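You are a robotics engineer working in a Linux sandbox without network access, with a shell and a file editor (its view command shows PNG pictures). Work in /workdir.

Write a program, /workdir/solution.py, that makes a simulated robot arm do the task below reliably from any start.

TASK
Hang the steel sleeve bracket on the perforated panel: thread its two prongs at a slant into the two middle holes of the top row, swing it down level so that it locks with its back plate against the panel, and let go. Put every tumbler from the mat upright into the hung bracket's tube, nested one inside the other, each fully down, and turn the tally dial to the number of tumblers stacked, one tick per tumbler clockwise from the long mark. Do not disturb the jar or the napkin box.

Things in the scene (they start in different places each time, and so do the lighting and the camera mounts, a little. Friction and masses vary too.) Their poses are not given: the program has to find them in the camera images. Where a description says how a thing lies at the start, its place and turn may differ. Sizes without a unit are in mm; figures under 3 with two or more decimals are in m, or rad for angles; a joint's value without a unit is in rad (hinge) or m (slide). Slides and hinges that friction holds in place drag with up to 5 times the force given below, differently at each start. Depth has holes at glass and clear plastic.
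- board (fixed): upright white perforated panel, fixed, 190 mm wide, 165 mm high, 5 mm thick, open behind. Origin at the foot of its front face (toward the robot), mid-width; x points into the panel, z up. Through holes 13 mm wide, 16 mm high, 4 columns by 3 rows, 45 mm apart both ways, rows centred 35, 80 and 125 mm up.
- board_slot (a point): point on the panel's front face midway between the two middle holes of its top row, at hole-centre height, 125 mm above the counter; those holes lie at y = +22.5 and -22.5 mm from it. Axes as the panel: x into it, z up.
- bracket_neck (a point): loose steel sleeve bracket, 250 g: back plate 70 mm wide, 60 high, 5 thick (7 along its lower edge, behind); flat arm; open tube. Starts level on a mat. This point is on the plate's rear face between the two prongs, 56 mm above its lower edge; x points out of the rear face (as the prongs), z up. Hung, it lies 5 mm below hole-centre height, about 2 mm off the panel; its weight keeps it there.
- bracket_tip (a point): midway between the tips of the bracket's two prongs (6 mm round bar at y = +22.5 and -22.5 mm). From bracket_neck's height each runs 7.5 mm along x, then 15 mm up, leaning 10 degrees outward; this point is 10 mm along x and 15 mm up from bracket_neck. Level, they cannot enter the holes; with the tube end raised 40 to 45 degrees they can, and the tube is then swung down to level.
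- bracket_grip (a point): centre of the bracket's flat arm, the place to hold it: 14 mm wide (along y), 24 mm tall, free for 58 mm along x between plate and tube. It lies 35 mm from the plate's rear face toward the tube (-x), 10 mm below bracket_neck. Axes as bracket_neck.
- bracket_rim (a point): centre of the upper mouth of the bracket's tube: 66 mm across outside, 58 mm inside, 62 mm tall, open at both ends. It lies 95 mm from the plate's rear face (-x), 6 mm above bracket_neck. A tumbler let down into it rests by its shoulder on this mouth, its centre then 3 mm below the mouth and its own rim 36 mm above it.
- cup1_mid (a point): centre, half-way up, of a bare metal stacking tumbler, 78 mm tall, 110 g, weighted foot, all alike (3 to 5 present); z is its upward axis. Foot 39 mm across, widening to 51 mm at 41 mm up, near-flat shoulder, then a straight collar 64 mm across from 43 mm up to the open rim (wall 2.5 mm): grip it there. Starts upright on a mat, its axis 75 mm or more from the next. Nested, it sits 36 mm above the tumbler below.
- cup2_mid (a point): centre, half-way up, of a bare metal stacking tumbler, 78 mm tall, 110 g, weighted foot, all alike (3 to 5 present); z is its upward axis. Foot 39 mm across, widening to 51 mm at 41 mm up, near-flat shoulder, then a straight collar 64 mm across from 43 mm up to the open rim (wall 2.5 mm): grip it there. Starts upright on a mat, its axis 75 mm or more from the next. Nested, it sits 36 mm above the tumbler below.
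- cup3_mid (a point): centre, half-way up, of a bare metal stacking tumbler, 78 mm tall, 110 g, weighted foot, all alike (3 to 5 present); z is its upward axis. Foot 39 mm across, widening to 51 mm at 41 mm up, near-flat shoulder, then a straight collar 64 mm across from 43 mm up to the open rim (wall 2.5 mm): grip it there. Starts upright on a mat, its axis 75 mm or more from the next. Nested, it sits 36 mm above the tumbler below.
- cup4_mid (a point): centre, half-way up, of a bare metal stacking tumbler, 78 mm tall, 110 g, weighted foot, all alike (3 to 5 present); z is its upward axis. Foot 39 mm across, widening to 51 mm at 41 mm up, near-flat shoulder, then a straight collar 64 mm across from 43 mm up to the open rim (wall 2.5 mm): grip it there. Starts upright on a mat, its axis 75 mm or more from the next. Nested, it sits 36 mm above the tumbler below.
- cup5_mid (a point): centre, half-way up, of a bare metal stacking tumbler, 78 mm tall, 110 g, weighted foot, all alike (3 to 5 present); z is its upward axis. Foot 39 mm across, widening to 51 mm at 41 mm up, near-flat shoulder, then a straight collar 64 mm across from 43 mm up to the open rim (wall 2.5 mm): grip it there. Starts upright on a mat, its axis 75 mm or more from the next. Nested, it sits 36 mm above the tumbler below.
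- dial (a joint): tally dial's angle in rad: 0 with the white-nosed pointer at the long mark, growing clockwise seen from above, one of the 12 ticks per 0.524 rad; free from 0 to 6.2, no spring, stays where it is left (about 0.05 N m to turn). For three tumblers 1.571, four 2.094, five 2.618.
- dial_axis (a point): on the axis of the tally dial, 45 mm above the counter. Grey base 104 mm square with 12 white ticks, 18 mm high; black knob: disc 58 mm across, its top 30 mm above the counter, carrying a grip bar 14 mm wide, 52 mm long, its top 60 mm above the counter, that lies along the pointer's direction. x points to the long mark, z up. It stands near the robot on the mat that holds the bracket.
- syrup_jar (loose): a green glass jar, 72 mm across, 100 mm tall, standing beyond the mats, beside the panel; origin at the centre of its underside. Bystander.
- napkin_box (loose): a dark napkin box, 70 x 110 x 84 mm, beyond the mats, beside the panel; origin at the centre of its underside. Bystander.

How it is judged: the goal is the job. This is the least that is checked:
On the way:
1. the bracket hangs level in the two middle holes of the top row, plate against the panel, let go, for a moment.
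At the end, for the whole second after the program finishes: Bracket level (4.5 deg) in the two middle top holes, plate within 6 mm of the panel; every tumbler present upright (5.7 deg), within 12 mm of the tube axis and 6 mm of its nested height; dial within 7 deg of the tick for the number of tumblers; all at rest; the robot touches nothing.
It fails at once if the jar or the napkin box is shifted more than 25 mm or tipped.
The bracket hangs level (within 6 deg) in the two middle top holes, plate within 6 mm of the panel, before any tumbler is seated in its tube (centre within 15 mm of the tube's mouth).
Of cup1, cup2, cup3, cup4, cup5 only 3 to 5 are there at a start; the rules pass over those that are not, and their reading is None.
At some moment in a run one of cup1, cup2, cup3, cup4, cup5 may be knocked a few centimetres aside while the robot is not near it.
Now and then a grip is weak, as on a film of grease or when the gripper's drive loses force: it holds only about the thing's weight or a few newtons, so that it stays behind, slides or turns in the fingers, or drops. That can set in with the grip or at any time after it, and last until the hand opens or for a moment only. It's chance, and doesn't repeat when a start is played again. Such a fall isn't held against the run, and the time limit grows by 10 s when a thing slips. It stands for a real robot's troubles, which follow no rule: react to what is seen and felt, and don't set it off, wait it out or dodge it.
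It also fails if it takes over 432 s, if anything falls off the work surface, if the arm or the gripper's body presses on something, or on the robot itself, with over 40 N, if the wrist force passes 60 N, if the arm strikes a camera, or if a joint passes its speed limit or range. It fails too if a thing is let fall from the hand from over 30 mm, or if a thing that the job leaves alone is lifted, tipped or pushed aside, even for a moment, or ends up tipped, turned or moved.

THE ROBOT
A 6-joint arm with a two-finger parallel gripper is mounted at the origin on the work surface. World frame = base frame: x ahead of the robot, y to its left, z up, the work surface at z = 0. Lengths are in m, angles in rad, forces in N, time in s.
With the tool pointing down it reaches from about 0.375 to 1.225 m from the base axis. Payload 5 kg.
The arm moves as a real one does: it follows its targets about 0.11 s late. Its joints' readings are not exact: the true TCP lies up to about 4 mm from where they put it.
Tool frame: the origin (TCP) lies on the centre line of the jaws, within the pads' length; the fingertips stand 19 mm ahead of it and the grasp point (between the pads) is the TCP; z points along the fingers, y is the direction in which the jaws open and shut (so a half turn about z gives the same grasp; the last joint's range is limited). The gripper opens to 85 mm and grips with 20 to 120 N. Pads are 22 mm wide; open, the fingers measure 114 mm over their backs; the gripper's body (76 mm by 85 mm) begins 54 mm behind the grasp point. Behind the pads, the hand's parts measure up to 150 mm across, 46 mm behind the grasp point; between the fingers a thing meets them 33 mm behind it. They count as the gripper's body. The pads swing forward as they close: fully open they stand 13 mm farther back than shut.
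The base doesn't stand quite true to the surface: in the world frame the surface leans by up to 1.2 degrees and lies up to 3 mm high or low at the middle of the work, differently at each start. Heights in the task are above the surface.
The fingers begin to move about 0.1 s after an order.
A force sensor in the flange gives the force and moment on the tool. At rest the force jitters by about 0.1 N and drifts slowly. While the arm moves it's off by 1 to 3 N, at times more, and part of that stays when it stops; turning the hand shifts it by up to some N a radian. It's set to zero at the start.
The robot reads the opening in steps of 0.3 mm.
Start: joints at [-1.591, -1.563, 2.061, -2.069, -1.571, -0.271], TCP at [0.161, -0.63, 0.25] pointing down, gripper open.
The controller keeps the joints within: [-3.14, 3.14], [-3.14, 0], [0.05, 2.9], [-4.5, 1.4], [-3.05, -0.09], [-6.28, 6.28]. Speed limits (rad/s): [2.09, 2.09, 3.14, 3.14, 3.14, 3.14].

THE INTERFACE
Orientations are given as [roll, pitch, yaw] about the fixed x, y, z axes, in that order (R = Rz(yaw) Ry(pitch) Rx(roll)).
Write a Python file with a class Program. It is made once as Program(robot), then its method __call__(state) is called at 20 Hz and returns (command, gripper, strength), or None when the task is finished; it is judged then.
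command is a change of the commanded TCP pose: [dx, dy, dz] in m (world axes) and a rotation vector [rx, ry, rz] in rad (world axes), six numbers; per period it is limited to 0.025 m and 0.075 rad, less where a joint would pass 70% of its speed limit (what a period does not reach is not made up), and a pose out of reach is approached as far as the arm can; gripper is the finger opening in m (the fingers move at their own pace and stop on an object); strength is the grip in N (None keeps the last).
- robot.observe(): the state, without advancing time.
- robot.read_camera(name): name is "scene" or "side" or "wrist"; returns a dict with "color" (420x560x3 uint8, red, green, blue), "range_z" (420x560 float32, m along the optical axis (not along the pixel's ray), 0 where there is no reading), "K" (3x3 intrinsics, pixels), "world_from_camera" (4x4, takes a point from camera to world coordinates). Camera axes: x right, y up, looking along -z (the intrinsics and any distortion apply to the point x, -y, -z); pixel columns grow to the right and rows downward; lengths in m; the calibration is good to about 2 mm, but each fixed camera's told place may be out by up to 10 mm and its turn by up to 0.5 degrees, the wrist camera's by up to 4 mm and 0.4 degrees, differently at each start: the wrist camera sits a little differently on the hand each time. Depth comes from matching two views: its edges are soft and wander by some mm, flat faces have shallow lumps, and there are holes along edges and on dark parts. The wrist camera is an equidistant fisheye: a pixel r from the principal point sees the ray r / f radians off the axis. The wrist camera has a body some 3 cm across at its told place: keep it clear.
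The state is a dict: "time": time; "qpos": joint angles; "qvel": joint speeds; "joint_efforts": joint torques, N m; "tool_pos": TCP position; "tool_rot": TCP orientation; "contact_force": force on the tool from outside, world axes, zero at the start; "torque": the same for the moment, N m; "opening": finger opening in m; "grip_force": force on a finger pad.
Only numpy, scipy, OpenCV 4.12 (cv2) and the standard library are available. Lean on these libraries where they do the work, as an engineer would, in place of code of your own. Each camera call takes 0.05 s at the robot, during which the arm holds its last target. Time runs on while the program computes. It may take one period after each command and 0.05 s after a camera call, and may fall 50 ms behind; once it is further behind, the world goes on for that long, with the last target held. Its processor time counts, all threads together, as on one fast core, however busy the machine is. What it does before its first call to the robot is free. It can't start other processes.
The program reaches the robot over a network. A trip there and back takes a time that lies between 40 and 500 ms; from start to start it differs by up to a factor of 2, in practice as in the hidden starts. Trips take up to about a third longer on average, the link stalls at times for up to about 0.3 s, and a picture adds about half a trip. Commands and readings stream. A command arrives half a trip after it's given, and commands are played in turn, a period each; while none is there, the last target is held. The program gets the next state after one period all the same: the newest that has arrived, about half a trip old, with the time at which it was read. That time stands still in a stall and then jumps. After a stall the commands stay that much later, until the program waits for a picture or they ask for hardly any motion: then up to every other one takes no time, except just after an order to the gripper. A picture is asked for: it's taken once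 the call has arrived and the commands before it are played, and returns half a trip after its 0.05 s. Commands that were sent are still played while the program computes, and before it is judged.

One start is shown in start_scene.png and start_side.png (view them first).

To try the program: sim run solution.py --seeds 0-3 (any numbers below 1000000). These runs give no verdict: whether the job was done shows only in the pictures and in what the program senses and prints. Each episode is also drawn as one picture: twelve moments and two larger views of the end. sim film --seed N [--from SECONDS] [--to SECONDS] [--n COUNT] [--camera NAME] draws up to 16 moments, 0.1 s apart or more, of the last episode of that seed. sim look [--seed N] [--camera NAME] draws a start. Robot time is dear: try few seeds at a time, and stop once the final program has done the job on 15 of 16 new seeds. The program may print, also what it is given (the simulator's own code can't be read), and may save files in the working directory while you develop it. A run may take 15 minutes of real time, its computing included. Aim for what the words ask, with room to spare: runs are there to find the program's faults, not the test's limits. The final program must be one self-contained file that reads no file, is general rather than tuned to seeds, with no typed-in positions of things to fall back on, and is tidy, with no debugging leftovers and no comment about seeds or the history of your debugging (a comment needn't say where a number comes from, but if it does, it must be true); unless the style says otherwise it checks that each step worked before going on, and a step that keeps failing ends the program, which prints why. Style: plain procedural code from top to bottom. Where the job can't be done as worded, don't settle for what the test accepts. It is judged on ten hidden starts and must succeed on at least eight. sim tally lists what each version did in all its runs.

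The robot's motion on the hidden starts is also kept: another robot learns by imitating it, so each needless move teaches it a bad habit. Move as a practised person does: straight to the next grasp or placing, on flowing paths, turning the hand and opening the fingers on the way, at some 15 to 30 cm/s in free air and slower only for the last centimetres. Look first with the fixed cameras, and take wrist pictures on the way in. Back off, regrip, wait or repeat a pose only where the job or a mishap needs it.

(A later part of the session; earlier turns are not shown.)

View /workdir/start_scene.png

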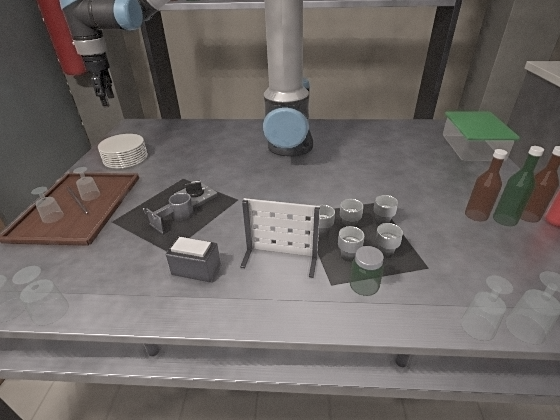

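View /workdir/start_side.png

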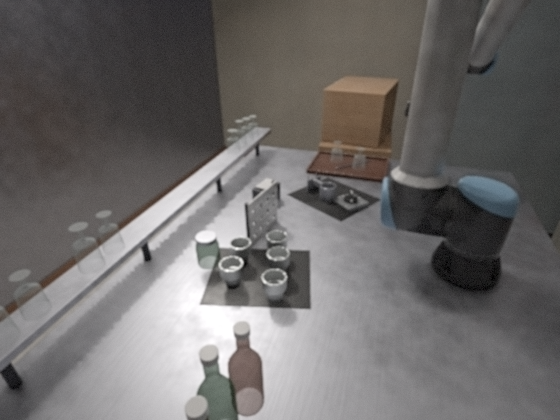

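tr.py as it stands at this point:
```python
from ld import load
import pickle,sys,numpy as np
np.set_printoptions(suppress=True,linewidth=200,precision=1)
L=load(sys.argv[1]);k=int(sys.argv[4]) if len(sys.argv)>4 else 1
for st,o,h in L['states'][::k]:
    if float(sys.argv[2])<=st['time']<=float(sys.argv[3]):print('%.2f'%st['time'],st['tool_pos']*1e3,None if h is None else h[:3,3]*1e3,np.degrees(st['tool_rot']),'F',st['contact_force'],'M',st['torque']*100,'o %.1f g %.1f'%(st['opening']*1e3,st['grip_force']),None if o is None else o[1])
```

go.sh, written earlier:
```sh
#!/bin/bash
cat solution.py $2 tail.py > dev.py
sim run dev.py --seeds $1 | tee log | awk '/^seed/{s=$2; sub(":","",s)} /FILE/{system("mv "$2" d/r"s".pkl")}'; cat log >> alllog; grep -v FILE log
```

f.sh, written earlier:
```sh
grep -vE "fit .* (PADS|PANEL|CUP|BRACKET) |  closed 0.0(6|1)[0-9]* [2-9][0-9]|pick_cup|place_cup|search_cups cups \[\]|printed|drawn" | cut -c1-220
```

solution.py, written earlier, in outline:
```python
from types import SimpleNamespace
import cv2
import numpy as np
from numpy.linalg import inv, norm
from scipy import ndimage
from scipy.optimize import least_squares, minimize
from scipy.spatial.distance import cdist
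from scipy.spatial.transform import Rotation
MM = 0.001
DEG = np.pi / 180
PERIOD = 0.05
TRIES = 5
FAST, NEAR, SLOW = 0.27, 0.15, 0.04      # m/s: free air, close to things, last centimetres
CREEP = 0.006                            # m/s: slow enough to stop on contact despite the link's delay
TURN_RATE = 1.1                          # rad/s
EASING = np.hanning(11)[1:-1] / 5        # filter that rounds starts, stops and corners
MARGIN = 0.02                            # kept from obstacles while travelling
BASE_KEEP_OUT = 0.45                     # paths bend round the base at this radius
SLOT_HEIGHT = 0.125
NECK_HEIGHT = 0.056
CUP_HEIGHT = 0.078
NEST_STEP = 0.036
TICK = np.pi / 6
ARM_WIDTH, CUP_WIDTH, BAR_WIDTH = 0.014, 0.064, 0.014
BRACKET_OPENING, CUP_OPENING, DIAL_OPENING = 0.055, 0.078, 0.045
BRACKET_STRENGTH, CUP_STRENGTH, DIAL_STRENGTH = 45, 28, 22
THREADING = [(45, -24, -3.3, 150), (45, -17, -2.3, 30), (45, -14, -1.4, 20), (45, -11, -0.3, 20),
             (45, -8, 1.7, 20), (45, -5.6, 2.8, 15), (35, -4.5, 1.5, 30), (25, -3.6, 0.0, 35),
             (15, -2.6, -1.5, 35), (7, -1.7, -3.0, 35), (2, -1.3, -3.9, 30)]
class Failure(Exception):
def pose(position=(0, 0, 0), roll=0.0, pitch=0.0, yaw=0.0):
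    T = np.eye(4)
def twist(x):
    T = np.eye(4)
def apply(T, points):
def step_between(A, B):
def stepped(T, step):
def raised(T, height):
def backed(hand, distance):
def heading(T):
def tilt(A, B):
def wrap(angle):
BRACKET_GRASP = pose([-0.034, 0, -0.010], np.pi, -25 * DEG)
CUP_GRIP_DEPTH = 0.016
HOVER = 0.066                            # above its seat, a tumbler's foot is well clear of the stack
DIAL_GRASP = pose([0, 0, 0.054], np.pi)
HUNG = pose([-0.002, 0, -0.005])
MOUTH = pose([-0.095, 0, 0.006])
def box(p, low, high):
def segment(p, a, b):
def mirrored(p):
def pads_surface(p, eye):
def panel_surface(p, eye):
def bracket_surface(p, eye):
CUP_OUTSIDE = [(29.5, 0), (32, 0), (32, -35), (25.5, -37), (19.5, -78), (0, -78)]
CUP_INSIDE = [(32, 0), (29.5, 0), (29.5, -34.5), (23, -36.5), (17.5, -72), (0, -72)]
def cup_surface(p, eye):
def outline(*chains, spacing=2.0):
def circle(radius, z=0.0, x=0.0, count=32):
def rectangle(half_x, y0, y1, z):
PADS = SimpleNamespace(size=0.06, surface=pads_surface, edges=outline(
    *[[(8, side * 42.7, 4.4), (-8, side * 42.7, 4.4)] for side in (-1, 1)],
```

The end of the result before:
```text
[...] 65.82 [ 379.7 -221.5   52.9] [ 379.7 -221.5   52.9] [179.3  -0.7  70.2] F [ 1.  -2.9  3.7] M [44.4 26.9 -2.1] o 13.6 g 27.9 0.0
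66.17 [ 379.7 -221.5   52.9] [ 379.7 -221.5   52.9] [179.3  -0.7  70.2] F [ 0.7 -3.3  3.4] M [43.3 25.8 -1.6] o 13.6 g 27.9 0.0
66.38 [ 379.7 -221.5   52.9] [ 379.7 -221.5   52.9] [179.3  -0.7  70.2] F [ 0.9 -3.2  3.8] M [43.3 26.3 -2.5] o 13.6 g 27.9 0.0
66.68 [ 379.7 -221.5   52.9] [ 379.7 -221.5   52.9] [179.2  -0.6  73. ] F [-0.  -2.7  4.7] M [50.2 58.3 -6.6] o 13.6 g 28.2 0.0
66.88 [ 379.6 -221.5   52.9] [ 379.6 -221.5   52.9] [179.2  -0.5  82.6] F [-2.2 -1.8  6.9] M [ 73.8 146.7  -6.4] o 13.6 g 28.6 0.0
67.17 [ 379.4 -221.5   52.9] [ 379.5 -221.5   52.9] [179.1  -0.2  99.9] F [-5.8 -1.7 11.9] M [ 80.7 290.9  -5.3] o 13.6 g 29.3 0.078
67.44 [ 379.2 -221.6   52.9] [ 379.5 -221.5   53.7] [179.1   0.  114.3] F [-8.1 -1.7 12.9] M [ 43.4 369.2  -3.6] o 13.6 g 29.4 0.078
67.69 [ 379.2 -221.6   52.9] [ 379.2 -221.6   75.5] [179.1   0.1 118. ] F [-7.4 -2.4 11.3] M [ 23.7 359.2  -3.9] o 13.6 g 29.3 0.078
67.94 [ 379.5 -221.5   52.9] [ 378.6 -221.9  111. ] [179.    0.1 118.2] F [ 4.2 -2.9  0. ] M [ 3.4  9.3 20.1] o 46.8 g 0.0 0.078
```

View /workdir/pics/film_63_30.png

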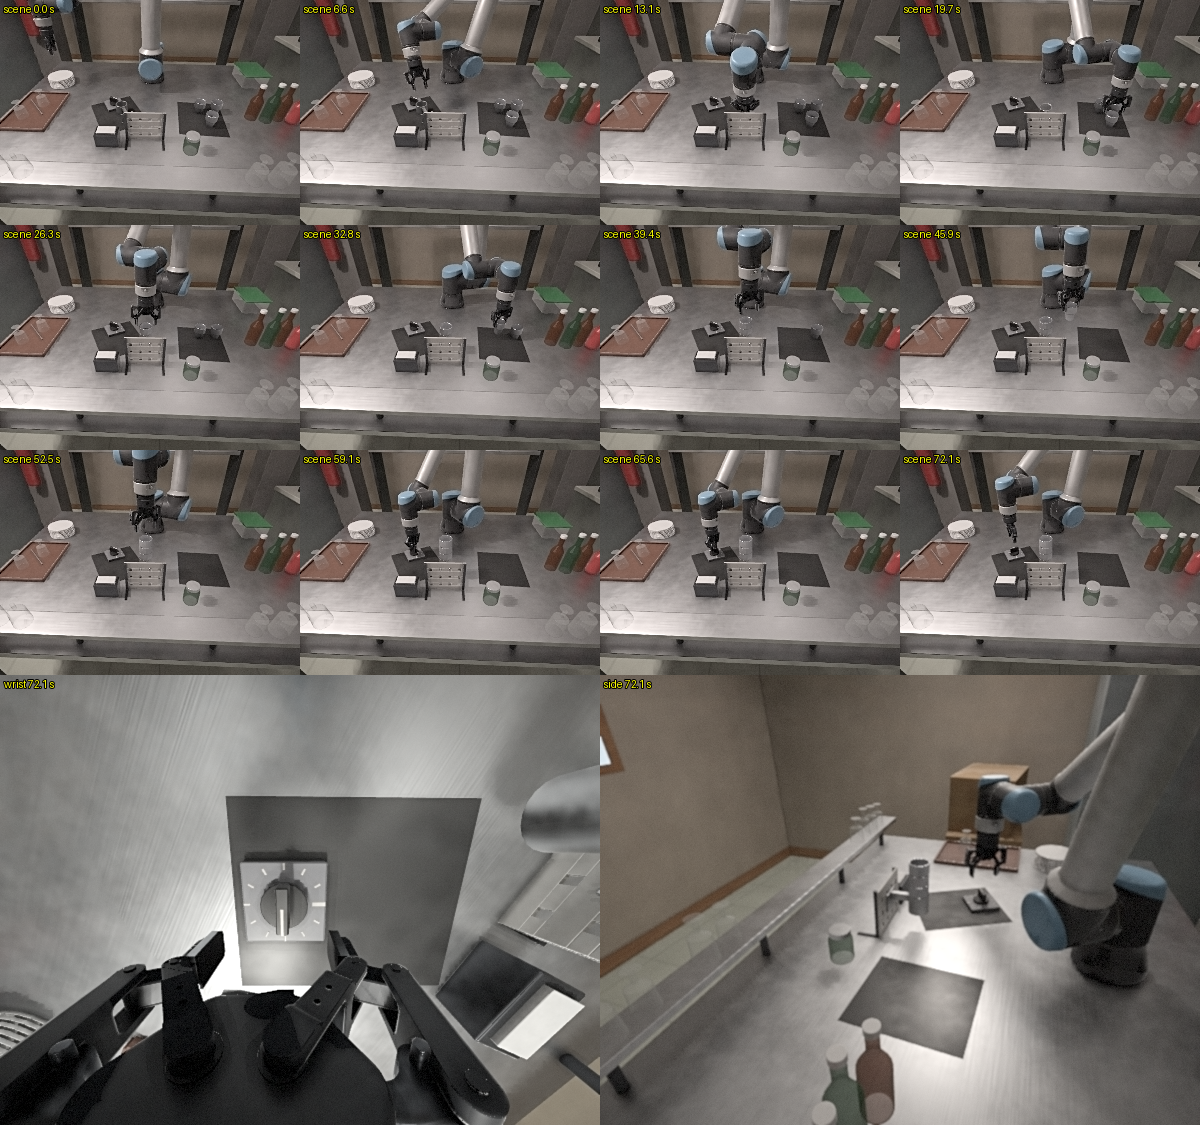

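```bash
cd /workdir; cat > mont.py <<'E'
import sys,cv2,numpy as np,glob
ims=[]
for f in sys.argv[1:]:
    a=cv2.imread(f)[675:]; a=cv2.resize(a,(960,360),interpolation=cv2.INTER_AREA)
    cv2.putText(a,f.split('_')[-1],(10,50),0,1,(0,255,255),2); ims.append(a)
if len(ims)%2: ims.append(ims[0]*0)
cv2.imwrite('a.png',np.vstack([np.hstack(ims[i:i+2]) for i in range(0,len(ims),2)]))
E
python3 mont.py pics/film_63_{25,26,27,28,29,31,32}.png; sim run solution.py --seeds 33-40 | tee log2
```

View /workdir/a.png

```text
seed 33: ran (71.83 s, 2.47 s of it while the program computed)
  peaks (forces smoothed over 0.04 s; joint_speed as a share of its limit): {'wrist_N': 9.43, 'joint_speed': 0.43}
  printed:
    Done: bracket hung, 4 tumblers stacked, dial set.
seed 34: ran (84.93 s, 2.71 s of it while the program computed)
  peaks (forces smoothed over 0.04 s; joint_speed as a share of its limit): {'wrist_N': 40.27, 'joint_speed': 0.41}
  printed:
    Done: bracket hung, 4 tumblers stacked, dial set.
seed 35: ran (81.78 s, 3.09 s of it while the program computed)
  peaks (forces smoothed over 0.04 s; joint_speed as a share of its limit): {'wrist_N': 12.66, 'joint_speed': 0.4}
  printed:
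    Done: bracket hung, 5 tumblers stacked, dial set.
seed 36: ran (85.43 s, 3.55 s of it while the program computed)
  peaks (forces smoothed over 0.04 s; joint_speed as a share of its limit): {'wrist_N': 9.97, 'joint_speed': 0.46}
  printed:
    Done: bracket hung, 5 tumblers stacked, dial set.
seed 37: ran (83.7 s, 3.12 s of it while the program computed)
  peaks (forces smoothed over 0.04 s; joint_speed as a share of its limit): {'wrist_N': 13.31, 'joint_speed': 0.45}
  printed:
    Done: bracket hung, 5 tumblers stacked, dial set.
seed 38: ran (61.85 s, 2.06 s of it while the program computed)
  peaks (forces smoothed over 0.04 s; joint_speed as a share of its limit): {'wrist_N': 9.74, 'joint_speed': 0.45}
  printed:
    Done: bracket hung, 3 tumblers stacked, dial set.
seed 39: ran (87.7 s, 2.99 s of it while the program computed)
  peaks (forces smoothed over 0.04 s; joint_speed as a share of its limit): {'wrist_N': 9.06, 'joint_speed': 0.45}
  printed:
    Done: bracket hung, 5 tumblers stacked, dial set.
seed 40: stopped at 15.04 s: the force at the wrist passed 60 N (15.04 s, 0.78 s of it while the program computed)
  peaks (forces smoothed over 0.04 s; joint_speed as a share of its limit): {'wrist_N': 61.36, 'joint_speed': 0.47}
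seed 33 drawn, picture: /workdir/pics/film_71_33.png
seed 34 drawn, picture: /workdir/pics/film_71_34.png
seed 35 drawn, picture: /workdir/pics/film_71_35.png
seed 36 drawn, picture: /workdir/pics/film_71_36.png
seed 37 drawn, picture: /workdir/pics/film_71_37.png
seed 38 drawn, picture: /workdir/pics/film_71_38.png
seed 39 drawn, picture: /workdir/pics/film_71_39.png
seed 40 drawn, picture: /workdir/pics/film_71_40.png
8 run
```

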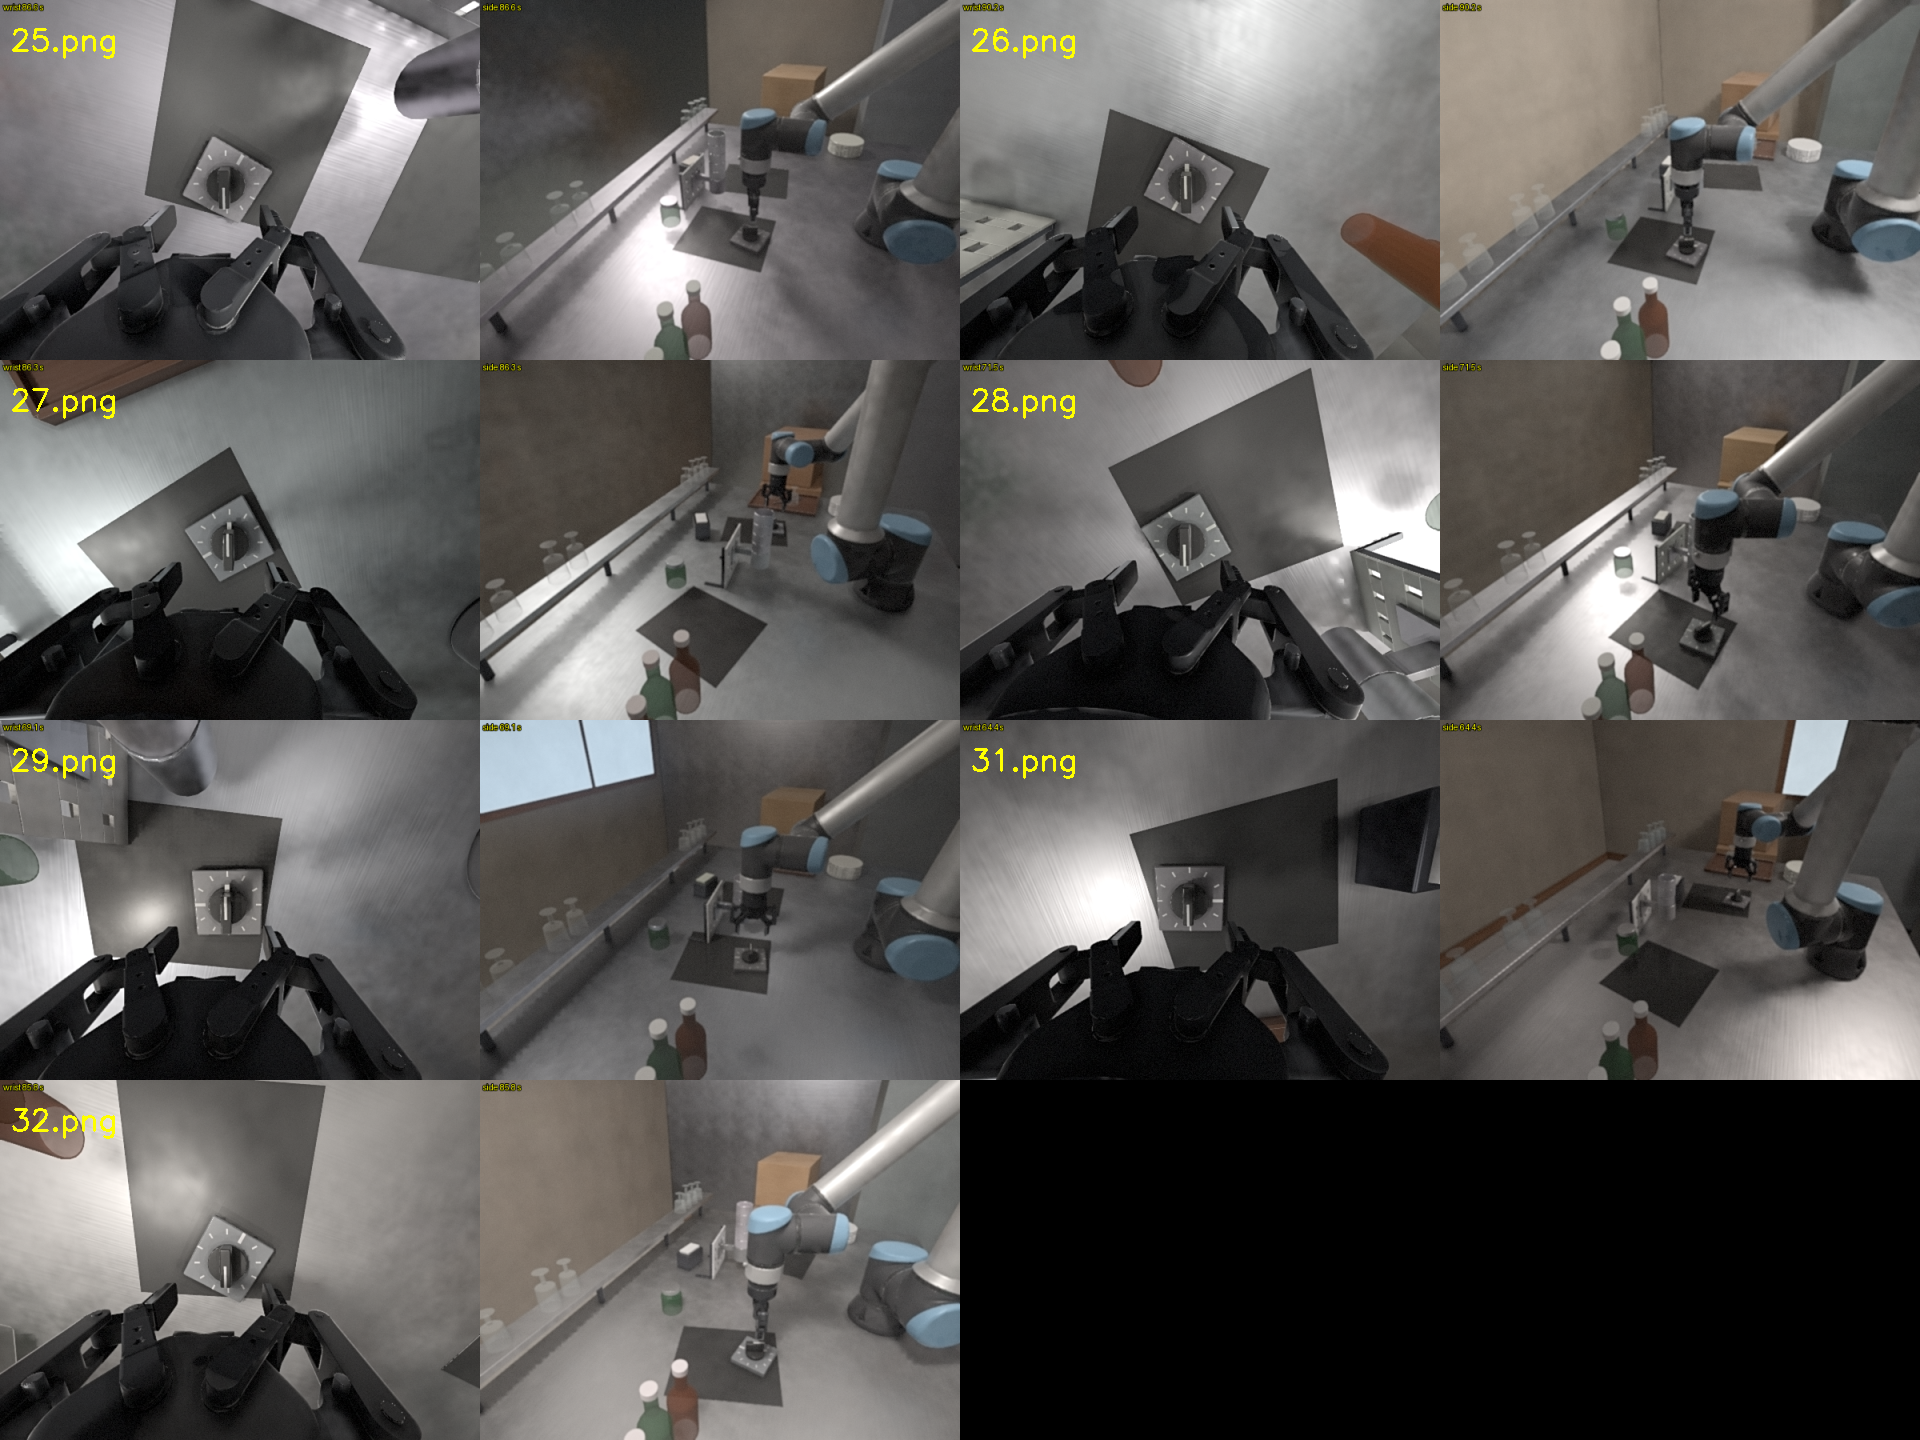

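```bash
cd /workdir; sim film --seed 40 --from 10.5 --to 15.04 --n 16 --camera wrist; sim film --seed 40 --from 12 --to 15.04 --n 16 --camera side; sim tally | tail -3
```

View /workdir/pics/film_71_34.png

```text
picture: /workdir/pics/part_6_40.png
picture: /workdir/pics/part_7_40.png
version 14, dev.py: 1 runs, on seeds 24; peak wrist force 9 N, highest fall 0 mm, largest shift of a thing to be left alone 0 mm
version 15, dev.py: 8 runs, on seeds 25-32; peak wrist force 24 N, highest fall 0 mm, largest shift of a thing to be left alone 0 mm
version 16, solution.py as it stands: 8 runs, on seeds 33-40; peak wrist force 61 N, highest fall 0 mm, largest shift of a thing to be left alone 0 mm
```

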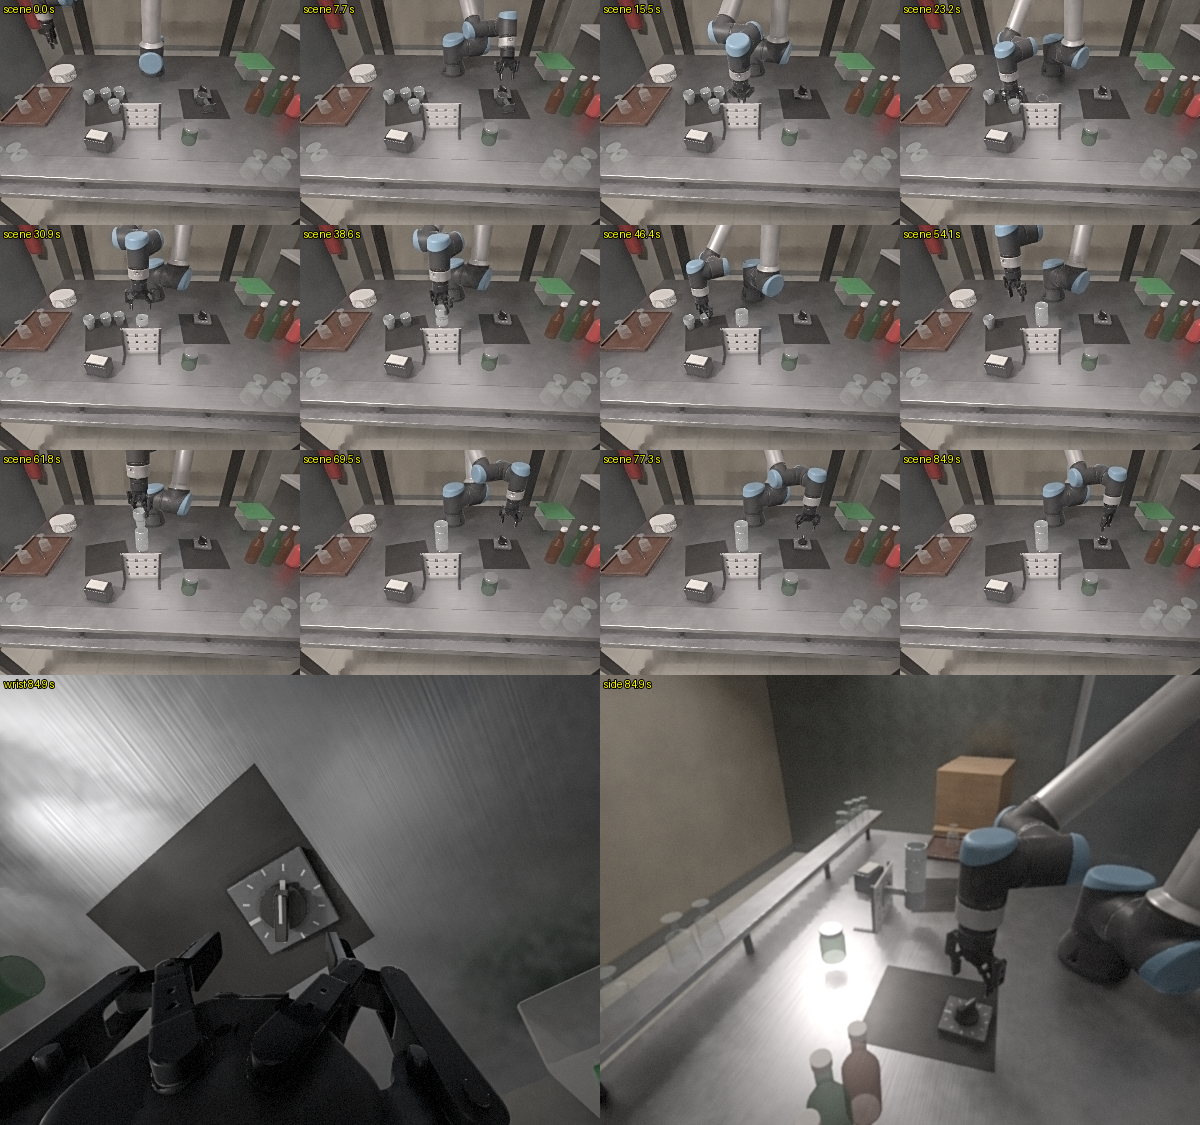

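View /workdir/pics/part_6_40.png

View /workdir/pics/part_7_40.png

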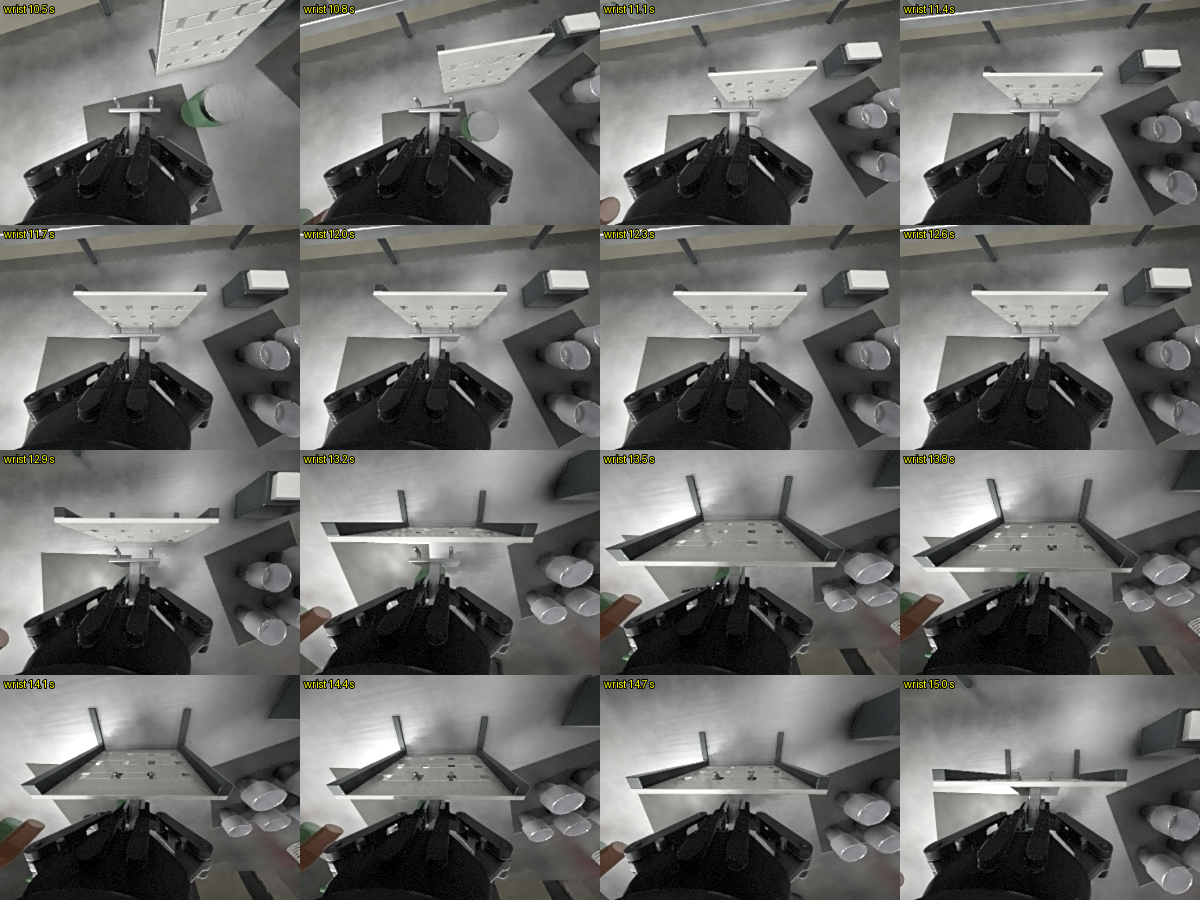

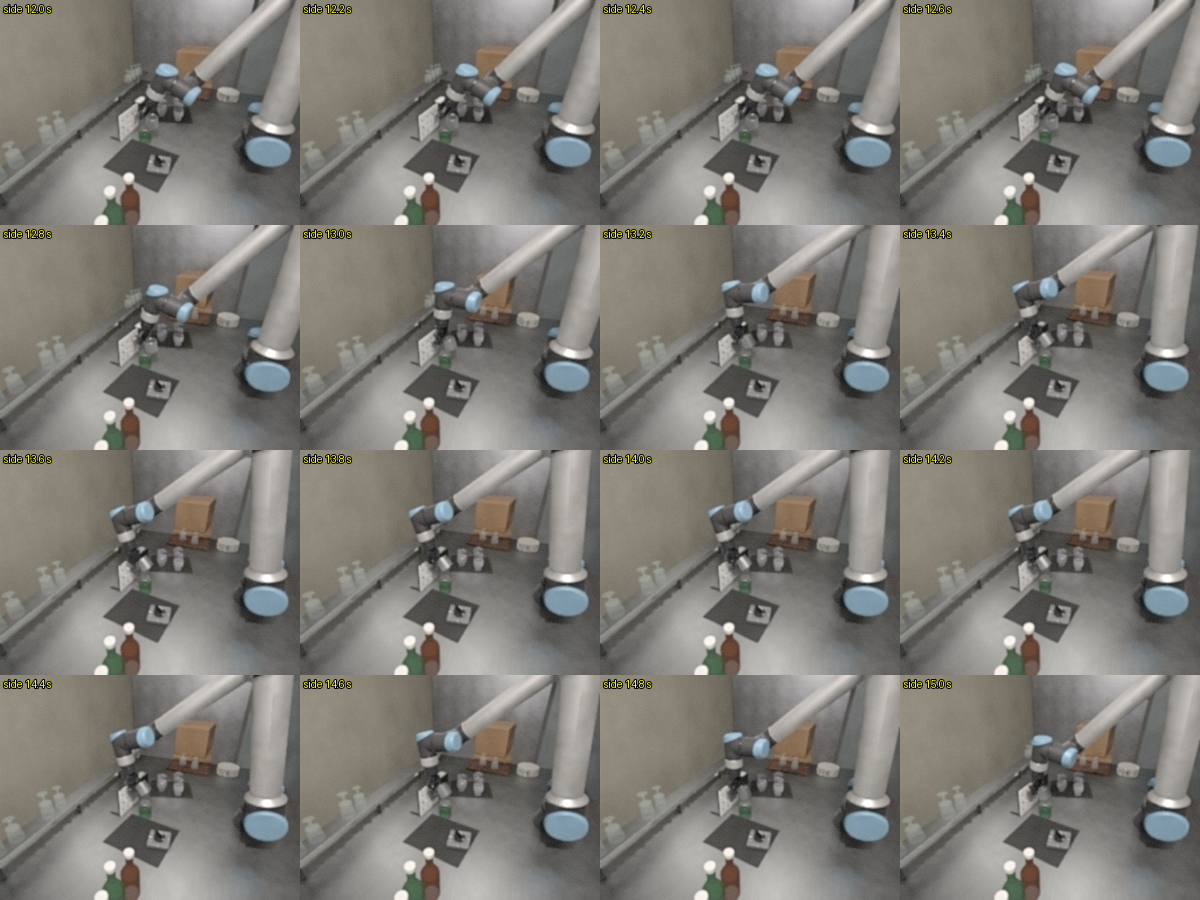

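```bash
cd /workdir; sim look --seed 40 --camera scene; sim look --seed 40 --camera side; sim film --seed 40 --from 14.7 --to 15.04 --n 4 --camera side
```

View /workdir/pics/film_71_40.png

```text
picture: /workdir/pics/look_2.png
picture: /workdir/pics/look_3.png
picture: /workdir/pics/part_8_40.png
```

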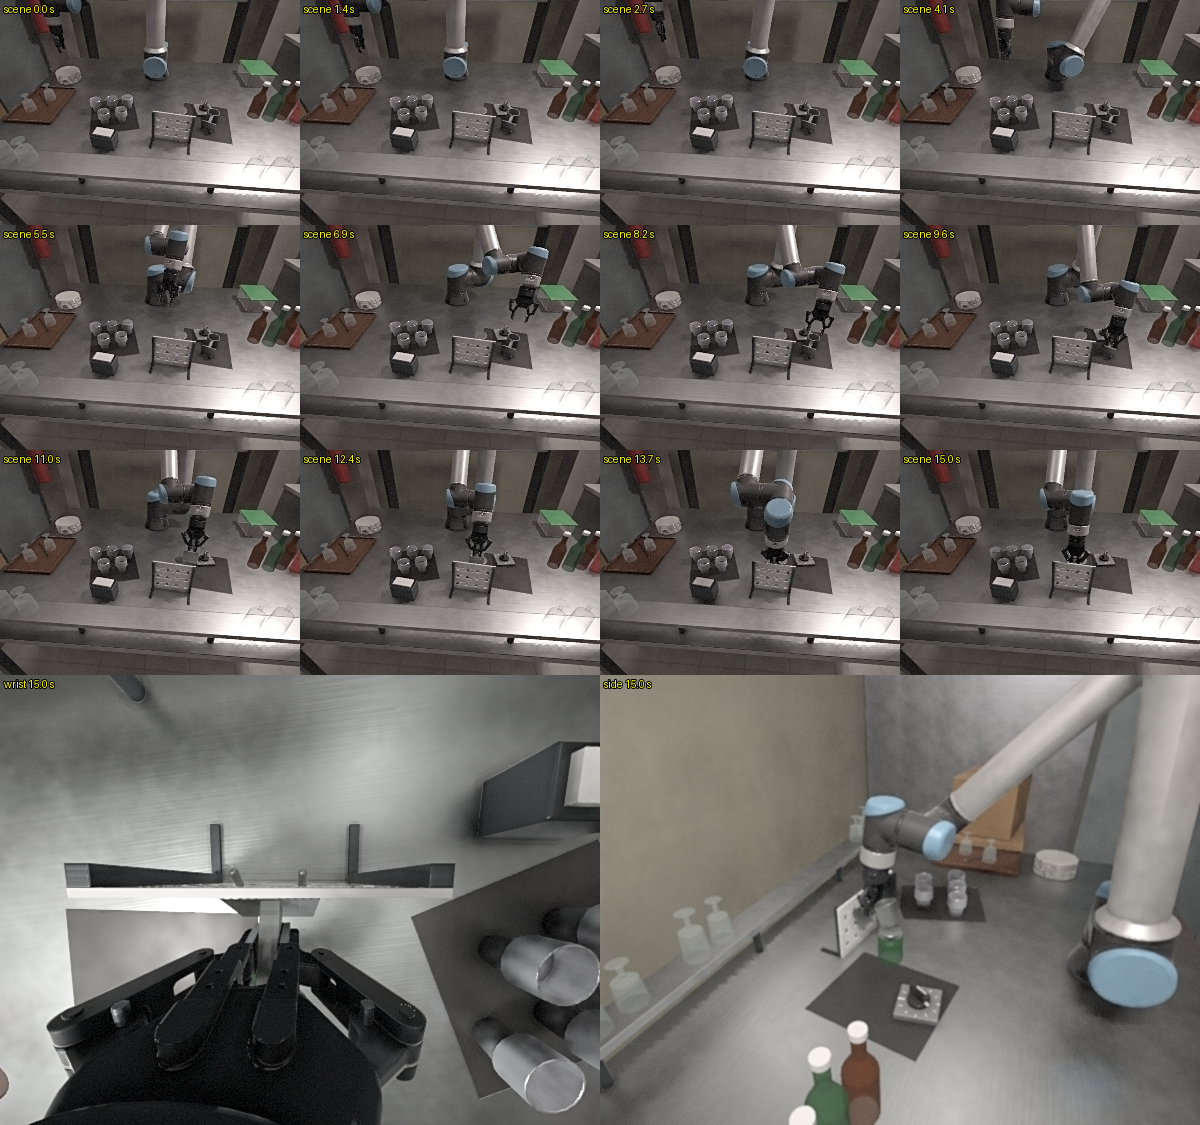

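```bash
cd /workdir; cat > inj4.py <<'E'

def job(robot, state):
    cell = SimpleNamespace(robot=robot, state=state, hand=pose(state["tool_pos"], *state["tool_rot"]),
                           opening=0.085, strength=CUP_STRENGTH, depth_scale=1.0, stack=[])
    survey(cell)
    calibrate_wrist(cell)
    yield from set_dial(cell, 3)
    print("dial only done")
E
mkdir -p d/keep; cp d/r30.pkl d/keep/; ./go.sh 34,40 inj4.py | bash f.sh; cat ld.py
cat > jar.py <<'E'
import solution as S,numpy as np,glob,re
from ld import load
from types import SimpleNamespace
np.set_printoptions(suppress=True,precision=0,linewidth=200)
for f in sorted(glob.glob('d/r[0-9]*.pkl'),key=lambda f:int(re.findall(r'\d+',f)[0])):
    n=re.findall(r'\d+',f)[0]
    try:L=load(n)
    except Exception as e:print(n,e);continue
    sh={}
    for name,t,x in L['shots']:sh.setdefault(name,x)
    c=SimpleNamespace(robot=SimpleNamespace(read_camera=lambda k:sh[k]))
    S.survey(c)
    p=S.apply(S.inv(c.panel),c.fixtures)+[0,0,.125]
    p=p[p[:,2]>0.06]
    d=np.hypot(p[:,0]+.097,p[:,1]);i=d.argsort()
    print(n,'nearest',(d[i[:4]]*1e3),p[i[0]]*1e3,'in33',(d<.033).sum(),'dial',round(1e3*S.norm((c.panel@S.HUNG@S.MOUTH-c.dial)[:2,3])))
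E
python3 jar.py
```

```text
seed 34: ran (25.67 s, 0.5 s of it while the program computed)
  peaks (forces smoothed over 0.04 s; joint_speed as a share of its limit): {'wrist_N': 35.51, 'joint_speed': 0.35}
       0.0 set_dial
       7.4  dial 328.0 [307.2 329.2   2.    0.    0.8  -4.6]
      15.6  dial 169.5 [307.2 329.2   2.    0.    0.8  -4.6]
      21.6  dial 90.5 [307.2 329.2   2.    0.    0.8  -4.6]
    dial only done
    weak at []
seed 40: ran (16.33 s, 0.43 s of it while the program computed)
  peaks (forces smoothed over 0.04 s; joint_speed as a share of its limit): {'wrist_N': 14.89, 'joint_speed': 0.38}
       0.0 set_dial
       6.5  dial 219.5 [437.5 302.4   0.9  -0.1   1.1   7.9]
      13.3  dial 90.0 [437.5 302.4   0.9  -0.1   1.1   7.9]
    dial only done
    weak at []
2 run
import pickle
def load(s):
    f=open(f'd/r{s}.pkl','rb');L={}
    while 1:
        try:x=pickle.load(f)
        except EOFError:return L
        for k,v in x.items():L.setdefault(k,[]).extend(v)
0 nearest [221. 229. 236. 239.] [103. -96.  76.] in33 0 dial 512
1 nearest [242. 247. 249. 250.] [124. -99.  71.] in33 0 dial 393
2 nearest [250. 256. 260. 263.] [ 110. -140.   69.] in33 0 dial 327
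3 nearest [251. 259. 261. 262.] [ 103. -151.   75.] in33 0 dial 310
4 nearest [197. 210. 211. 216.] [  56. -124.   76.] in33 0 dial 235
5 nearest [180. 188. 192. 194.] [  18. -138.   73.] in33 0 dial 301
6 nearest [273. 277. 279. 282.] [  88. -201.   76.] in33 0 dial 170
7 nearest [143. 229. 232. 233.] [ 32.  62. 146.] in33 0 dial 268
8 nearest [246. 250. 250. 250.] [125. 107.  97.] in33 0 dial 198
9 nearest [194. 209. 215. 219.] [  21. -154.   95.] in33 0 dial 414
10 nearest [254. 257. 259. 260.] [ 90. 172. 100.] in33 0 dial 193
11 nearest [246. 247. 252. 254.] [-26. 236. 102.] in33 0 dial 180
12 nearest [ 69.  83. 240. 243.] [-31.  21. 137.] in33 0 dial 366
13 nearest [145. 148. 153. 155.] [ -82. -144.   67.] in33 0 dial 396
14 nearest [189. 192. 192. 194.] [ 14. 153.  97.] in33 0 dial 281
14 nearest [189. 192. 192. 194.] [ 14. 153.  97.] in33 0 dial 281
15 nearest [141. 280. 282. 284.] [ 31.  58. 104.] in33 0 dial 253
16 nearest [196. 197. 199. 203.] [ 34. 146.  97.] in33 0 dial 394
17 nearest [211. 230. 236. 237.] [ 99. -80.  66.] in33 0 dial 276
18 nearest [171. 180. 190. 192.] [  13. -131.   80.] in33 0 dial 251
19 nearest [ 95. 100. 255. 258.] [-30. -68. 118.] in33 0 dial 497
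20 nearest [324. 326. 328. 331.] [ 211. -102.   63.] in33 0 dial 270
21 nearest [223. 224. 225. 234.] [  66. -152.   72.] in33 0 dial 425
22 nearest [156. 162. 164. 164.] [ 58. -11.  93.] in33 0 dial 327
23 nearest [268. 271. 275. 278.] [ 116. -162.   75.] in33 0 dial 156
24 nearest [199. 201. 202. 202.] [102.  14.  70.] in33 0 dial 318
25 nearest [183. 190. 192. 193.] [  5. 153.  96.] in33 0 dial 252
26 nearest [ 91. 207. 211. 212.] [-30.  61. 108.] in33 0 dial 303
27 nearest [273. 279. 280. 281.] [150. 116.  99.] in33 0 dial 380
28 nearest [243. 246. 248. 253.] [130.  89. 100.] in33 0 dial 279
29 nearest [164. 272. 276. 277.] [  10. -125.  150.] in33 0 dial 160
30 nearest [161. 166. 166. 172.] [   2. -126.   66.] in33 0 dial 269
31 nearest [162. 165. 166. 168.] [-18. 141. 100.] in33 0 dial 377
32 nearest [186. 194. 197. 197.] [89. -2. 63.] in33 0 dial 483
34 nearest [245. 245. 248. 249.] [ 102. -144.   75.] in33 0 dial 423
40 nearest [12. 13. 21. 23.] [-108.    4.  100.] in33 9 dial 234
```

```bash
cd /workdir; python3 tr.py 34 10 16 3
```

```text
10.12 [304.8 344.4 119. ] [308.2 329.   74.2] [ 179.4   -0.3 -120.9] F [-0.1  1.9  0.2] M [ 1.9 -0.6  2.1] o 44.9 g 0.0 0.045
10.24 [305.6 341.  116.1] [308.  329.1  61.5] [ 179.4   -0.4 -128. ] F [0.1 3.1 1.2] M [-0.9 -0.3  1.9] o 44.9 g 0.0 0.045
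10.39 [306.8 336.4 112.3] [308.  329.1  56.7] [ 179.5   -0.5 -137.3] F [0.6 2.  0.7] M [ 0.1 -0.3  2. ] o 44.9 g 0.0 0.045
10.47 [307.4 334.2 110.1] [307.9 329.1  56. ] [ 179.5   -0.5 -141.9] F [-1.1  1.8 -0.1] M [-0.7 -0.6  1.1] o 44.9 g 0.0 0.045
10.72 [308.5 329.6  91. ] [307.9 329.1  56. ] [ 179.5   -0.6 -151.7] F [1.4 1.2 1.8] M [-2.2 -1.2  1. ] o 44.9 g 0.0 0.0
10.78 [308.5 329.3  85. ] [307.9 329.1  56. ] [ 179.6   -0.6 -152.2] F [0.4 1.4 0.6] M [-1.6 -1.   0.8] o 44.9 g 0.0 0.0
10.93 [308.2 329.1  68.5] [307.9 329.1  56. ] [ 179.6   -0.7 -152.6] F [ 0.3  1.5 -0.1] M [-1.5 -0.8  1.9] o 44.9 g 0.0 0.0
11.18 [307.9 329.   56.9] [307.9 329.1  56. ] [ 179.6   -0.7 -152.6] F [0.1 1.1 0.3] M [-0.5 -1.   1.3] o 44.9 g 0.0 0.0
11.32 [307.9 329.1  56.1] [307.9 329.1  56. ] [ 179.6   -0.7 -152.6] F [ 0.   1.4 -0.1] M [-0.4 -0.7  0.6] o 36.7 g 0.0 0.0
11.42 [307.9 329.1  56. ] [307.9 329.1  56. ] [ 179.6   -0.7 -152.6] F [0.2 1.5 0.1] M [-0.9 -0.5  0.8] o 22.8 g 0.0 0.0
11.61 [308.  329.   56.1] [308.  329.1  56.1] [ 179.6   -0.7 -152.6] F [-1.3 -1.5  4.5] M [-68.8  43.3   3.5] o 13.6 g 27.8 0.0
11.72 [308.  329.   56.1] [308.  329.   56.1] [ 179.6   -0.7 -152.6] F [-1.2 -1.5  4.7] M [-67.5  42.6   3.5] o 13.6 g 27.8 0.0
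11.86 [308.  329.   56.1] [308.  329.   56.1] [ 179.6   -0.7 -152.6] F [-0.9 -1.5  4.6] M [-67.7  42.4   2.5] o 13.6 g 27.8 0.0
12.07 [308.  329.   56.1] [308.  329.   56.1] [ 179.6   -0.7 -152.6] F [-1.  -1.2  5. ] M [-67.4  43.    3.6] o 13.6 g 27.8 0.0
12.12 [308.  329.   56.1] [308.  329.   56.1] [ 179.6   -0.7 -152.6] F [-1.4 -1.4  4.3] M [-67.9  42.2   3.4] o 13.6 g 27.8 0.0
12.28 [308.  329.   56.1] [308.  329.   56.1] [ 179.6   -0.7 -152.6] F [-1.1 -0.9  4.3] M [-59.5  38.2  -5.5] o 13.6 g 27.6 0.0
12.43 [308.1 329.   56.1] [308.  329.   56.1] [ 179.5   -0.6 -150.9] F [ 0.2 -1.3  3.3] M [-65.4  16.2  -7.5] o 13.6 g 27.5 0.0
12.66 [308.1 328.9  56.1] [308.1 328.9  56.1] [ 179.5   -0.6 -140.2] F [ 1.1 -3.6  1.8] M [-137.8  -34.7   -8.8] o 13.6 g 27.3 0.0
12.81 [308.2 328.8  56.1] [308.2 328.8  56.1] [ 179.4   -0.5 -131. ] F [ 3.  -5.6  1.2] M [-182.8  -82.    -8.2] o 13.6 g 27.2 0.0
12.97 [308.3 328.7  56.1] [308.3 328.8  56.1] [ 179.3   -0.3 -120.6] F [ 4.8 -6.1 -1.1] M [-219.8 -146.8   -8.4] o 13.6 g 26.9 0.0
13.11 [308.4 328.7  56.2] [308.3 328.7  56.1] [ 179.3   -0.2 -112.2] F [ 7.2 -7.9 -3.1] M [-229.9 -204.8   -8.5] o 13.6 g 26.6 0.0
13.27 [308.5 328.6  56.2] [308.5 328.7  56.2] [ 179.3   -0.1 -102.3] F [ 9.8 -6.5 -6.2] M [-217.5 -273.8   -9.1] o 13.6 g 26.1 0.0
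13.42 [308.6 328.6  56.2] [308.6 328.6  56.2] [179.3   0.  -92.9] F [10.2 -5.9 -9.6] M [-178.8 -331.5   -9.1] o 13.6 g 25.7 0.0
13.57 [308.8 328.5  56.2] [308.7 328.6  56.2] [179.3   0.1 -83. ] F [ 13.3  -4.2 -12.4] M [-125.9 -385.5  -10.5] o 13.6 g 25.2 0.0
13.68 [308.9 328.5  56.2] [308.8 328.5  56.2] [179.3   0.2 -76.2] F [ 13.9  -2.5 -14.7] M [ -91.8 -410.6  -10. ] o 13.6 g 25.0 0.0
13.86 [309.  328.5  56.3] [309.  328.5  56.3] [179.4   0.4 -65.2] F [ 16.1  -0.6 -17.1] M [ -32.4 -447.2  -11. ] o 13.6 g 24.7 0.0
13.98 [309.1 328.5  56.3] [309.1 328.5  56.3] [179.4   0.5 -57.4] F [ 16.1   1.5 -20.9] M [  21.5 -472.8  -11.6] o 13.6 g 24.4 0.0
14.13 [309.3 328.6  56.3] [309.2 328.6  56.3] [179.5   0.6 -48. ] F [ 16.9   4.  -21.7] M [  91.3 -493.5  -12.9] o 13.6 g 24.1 0.0
14.31 [309.4 328.6  56.3] [309.3 328.6  56.3] [179.6   0.6 -37. ] F [ 17.6   5.2 -23.5] M [ 168.  -503.9  -14.8] o 13.6 g 23.8 0.0
14.47 [309.5 328.7  56.4] [309.3 328.6  56.3] [179.8   0.7 -26.6] F [ 17.9   7.8 -25.6] M [ 243.9 -515.8  -14.2] o 13.6 g 23.6 0.078
14.61 [309.6 328.8  56.4] [309.3 328.6  56.5] [179.9   0.7 -18.5] F [ 17.9   9.7 -26.8] M [ 299.6 -509.7  -16.3] o 13.6 g 23.5 0.078
14.74 [309.7 328.9  56.4] [309.4 328.6  61.8] [-180.     0.8  -10.4] F [ 17.3  12.6 -27.7] M [ 364.  -508.   -17.4] o 13.6 g 23.3 0.078
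14.87 [309.7 329.   56.4] [309.6 328.6  79. ] [-179.9    0.8   -2.6] F [ 16.9  14.6 -27. ] M [ 410.6 -476.3  -17.4] o 13.6 g 23.4 0.078
15.00 [309.7 329.   56.4] [310.  328.5 101.2] [-179.8    0.7    4.9] F [ 16.8  15.7 -28.2] M [ 453.3 -444.2  -17.1] o 13.6 g 23.4 0.078
15.20 [309.3 328.6  56.3] [310.2 328.5 119.4] [-179.8    0.8    7. ] F [ 1.2 -0.5  0.4] M [-0.9 -1.5 -2.8] o 39.2 g 0.0 0.078
15.21 [309.3 328.6  56.3] [310.3 328.5 126. ] [-179.8    0.8    7. ] F [ 1.3 -0.9  0.1] M [-1.  -1.2 -2.9] o 40.5 g 0.0 0.078
15.41 [309.3 328.5  59. ] [310.3 328.5 126.3] [-179.8    0.8    7.1] F [ 0.6 -0.4 -0.8] M [-2.6 -0.9 -1.6] o 69.6 g 0.0 0.078
```

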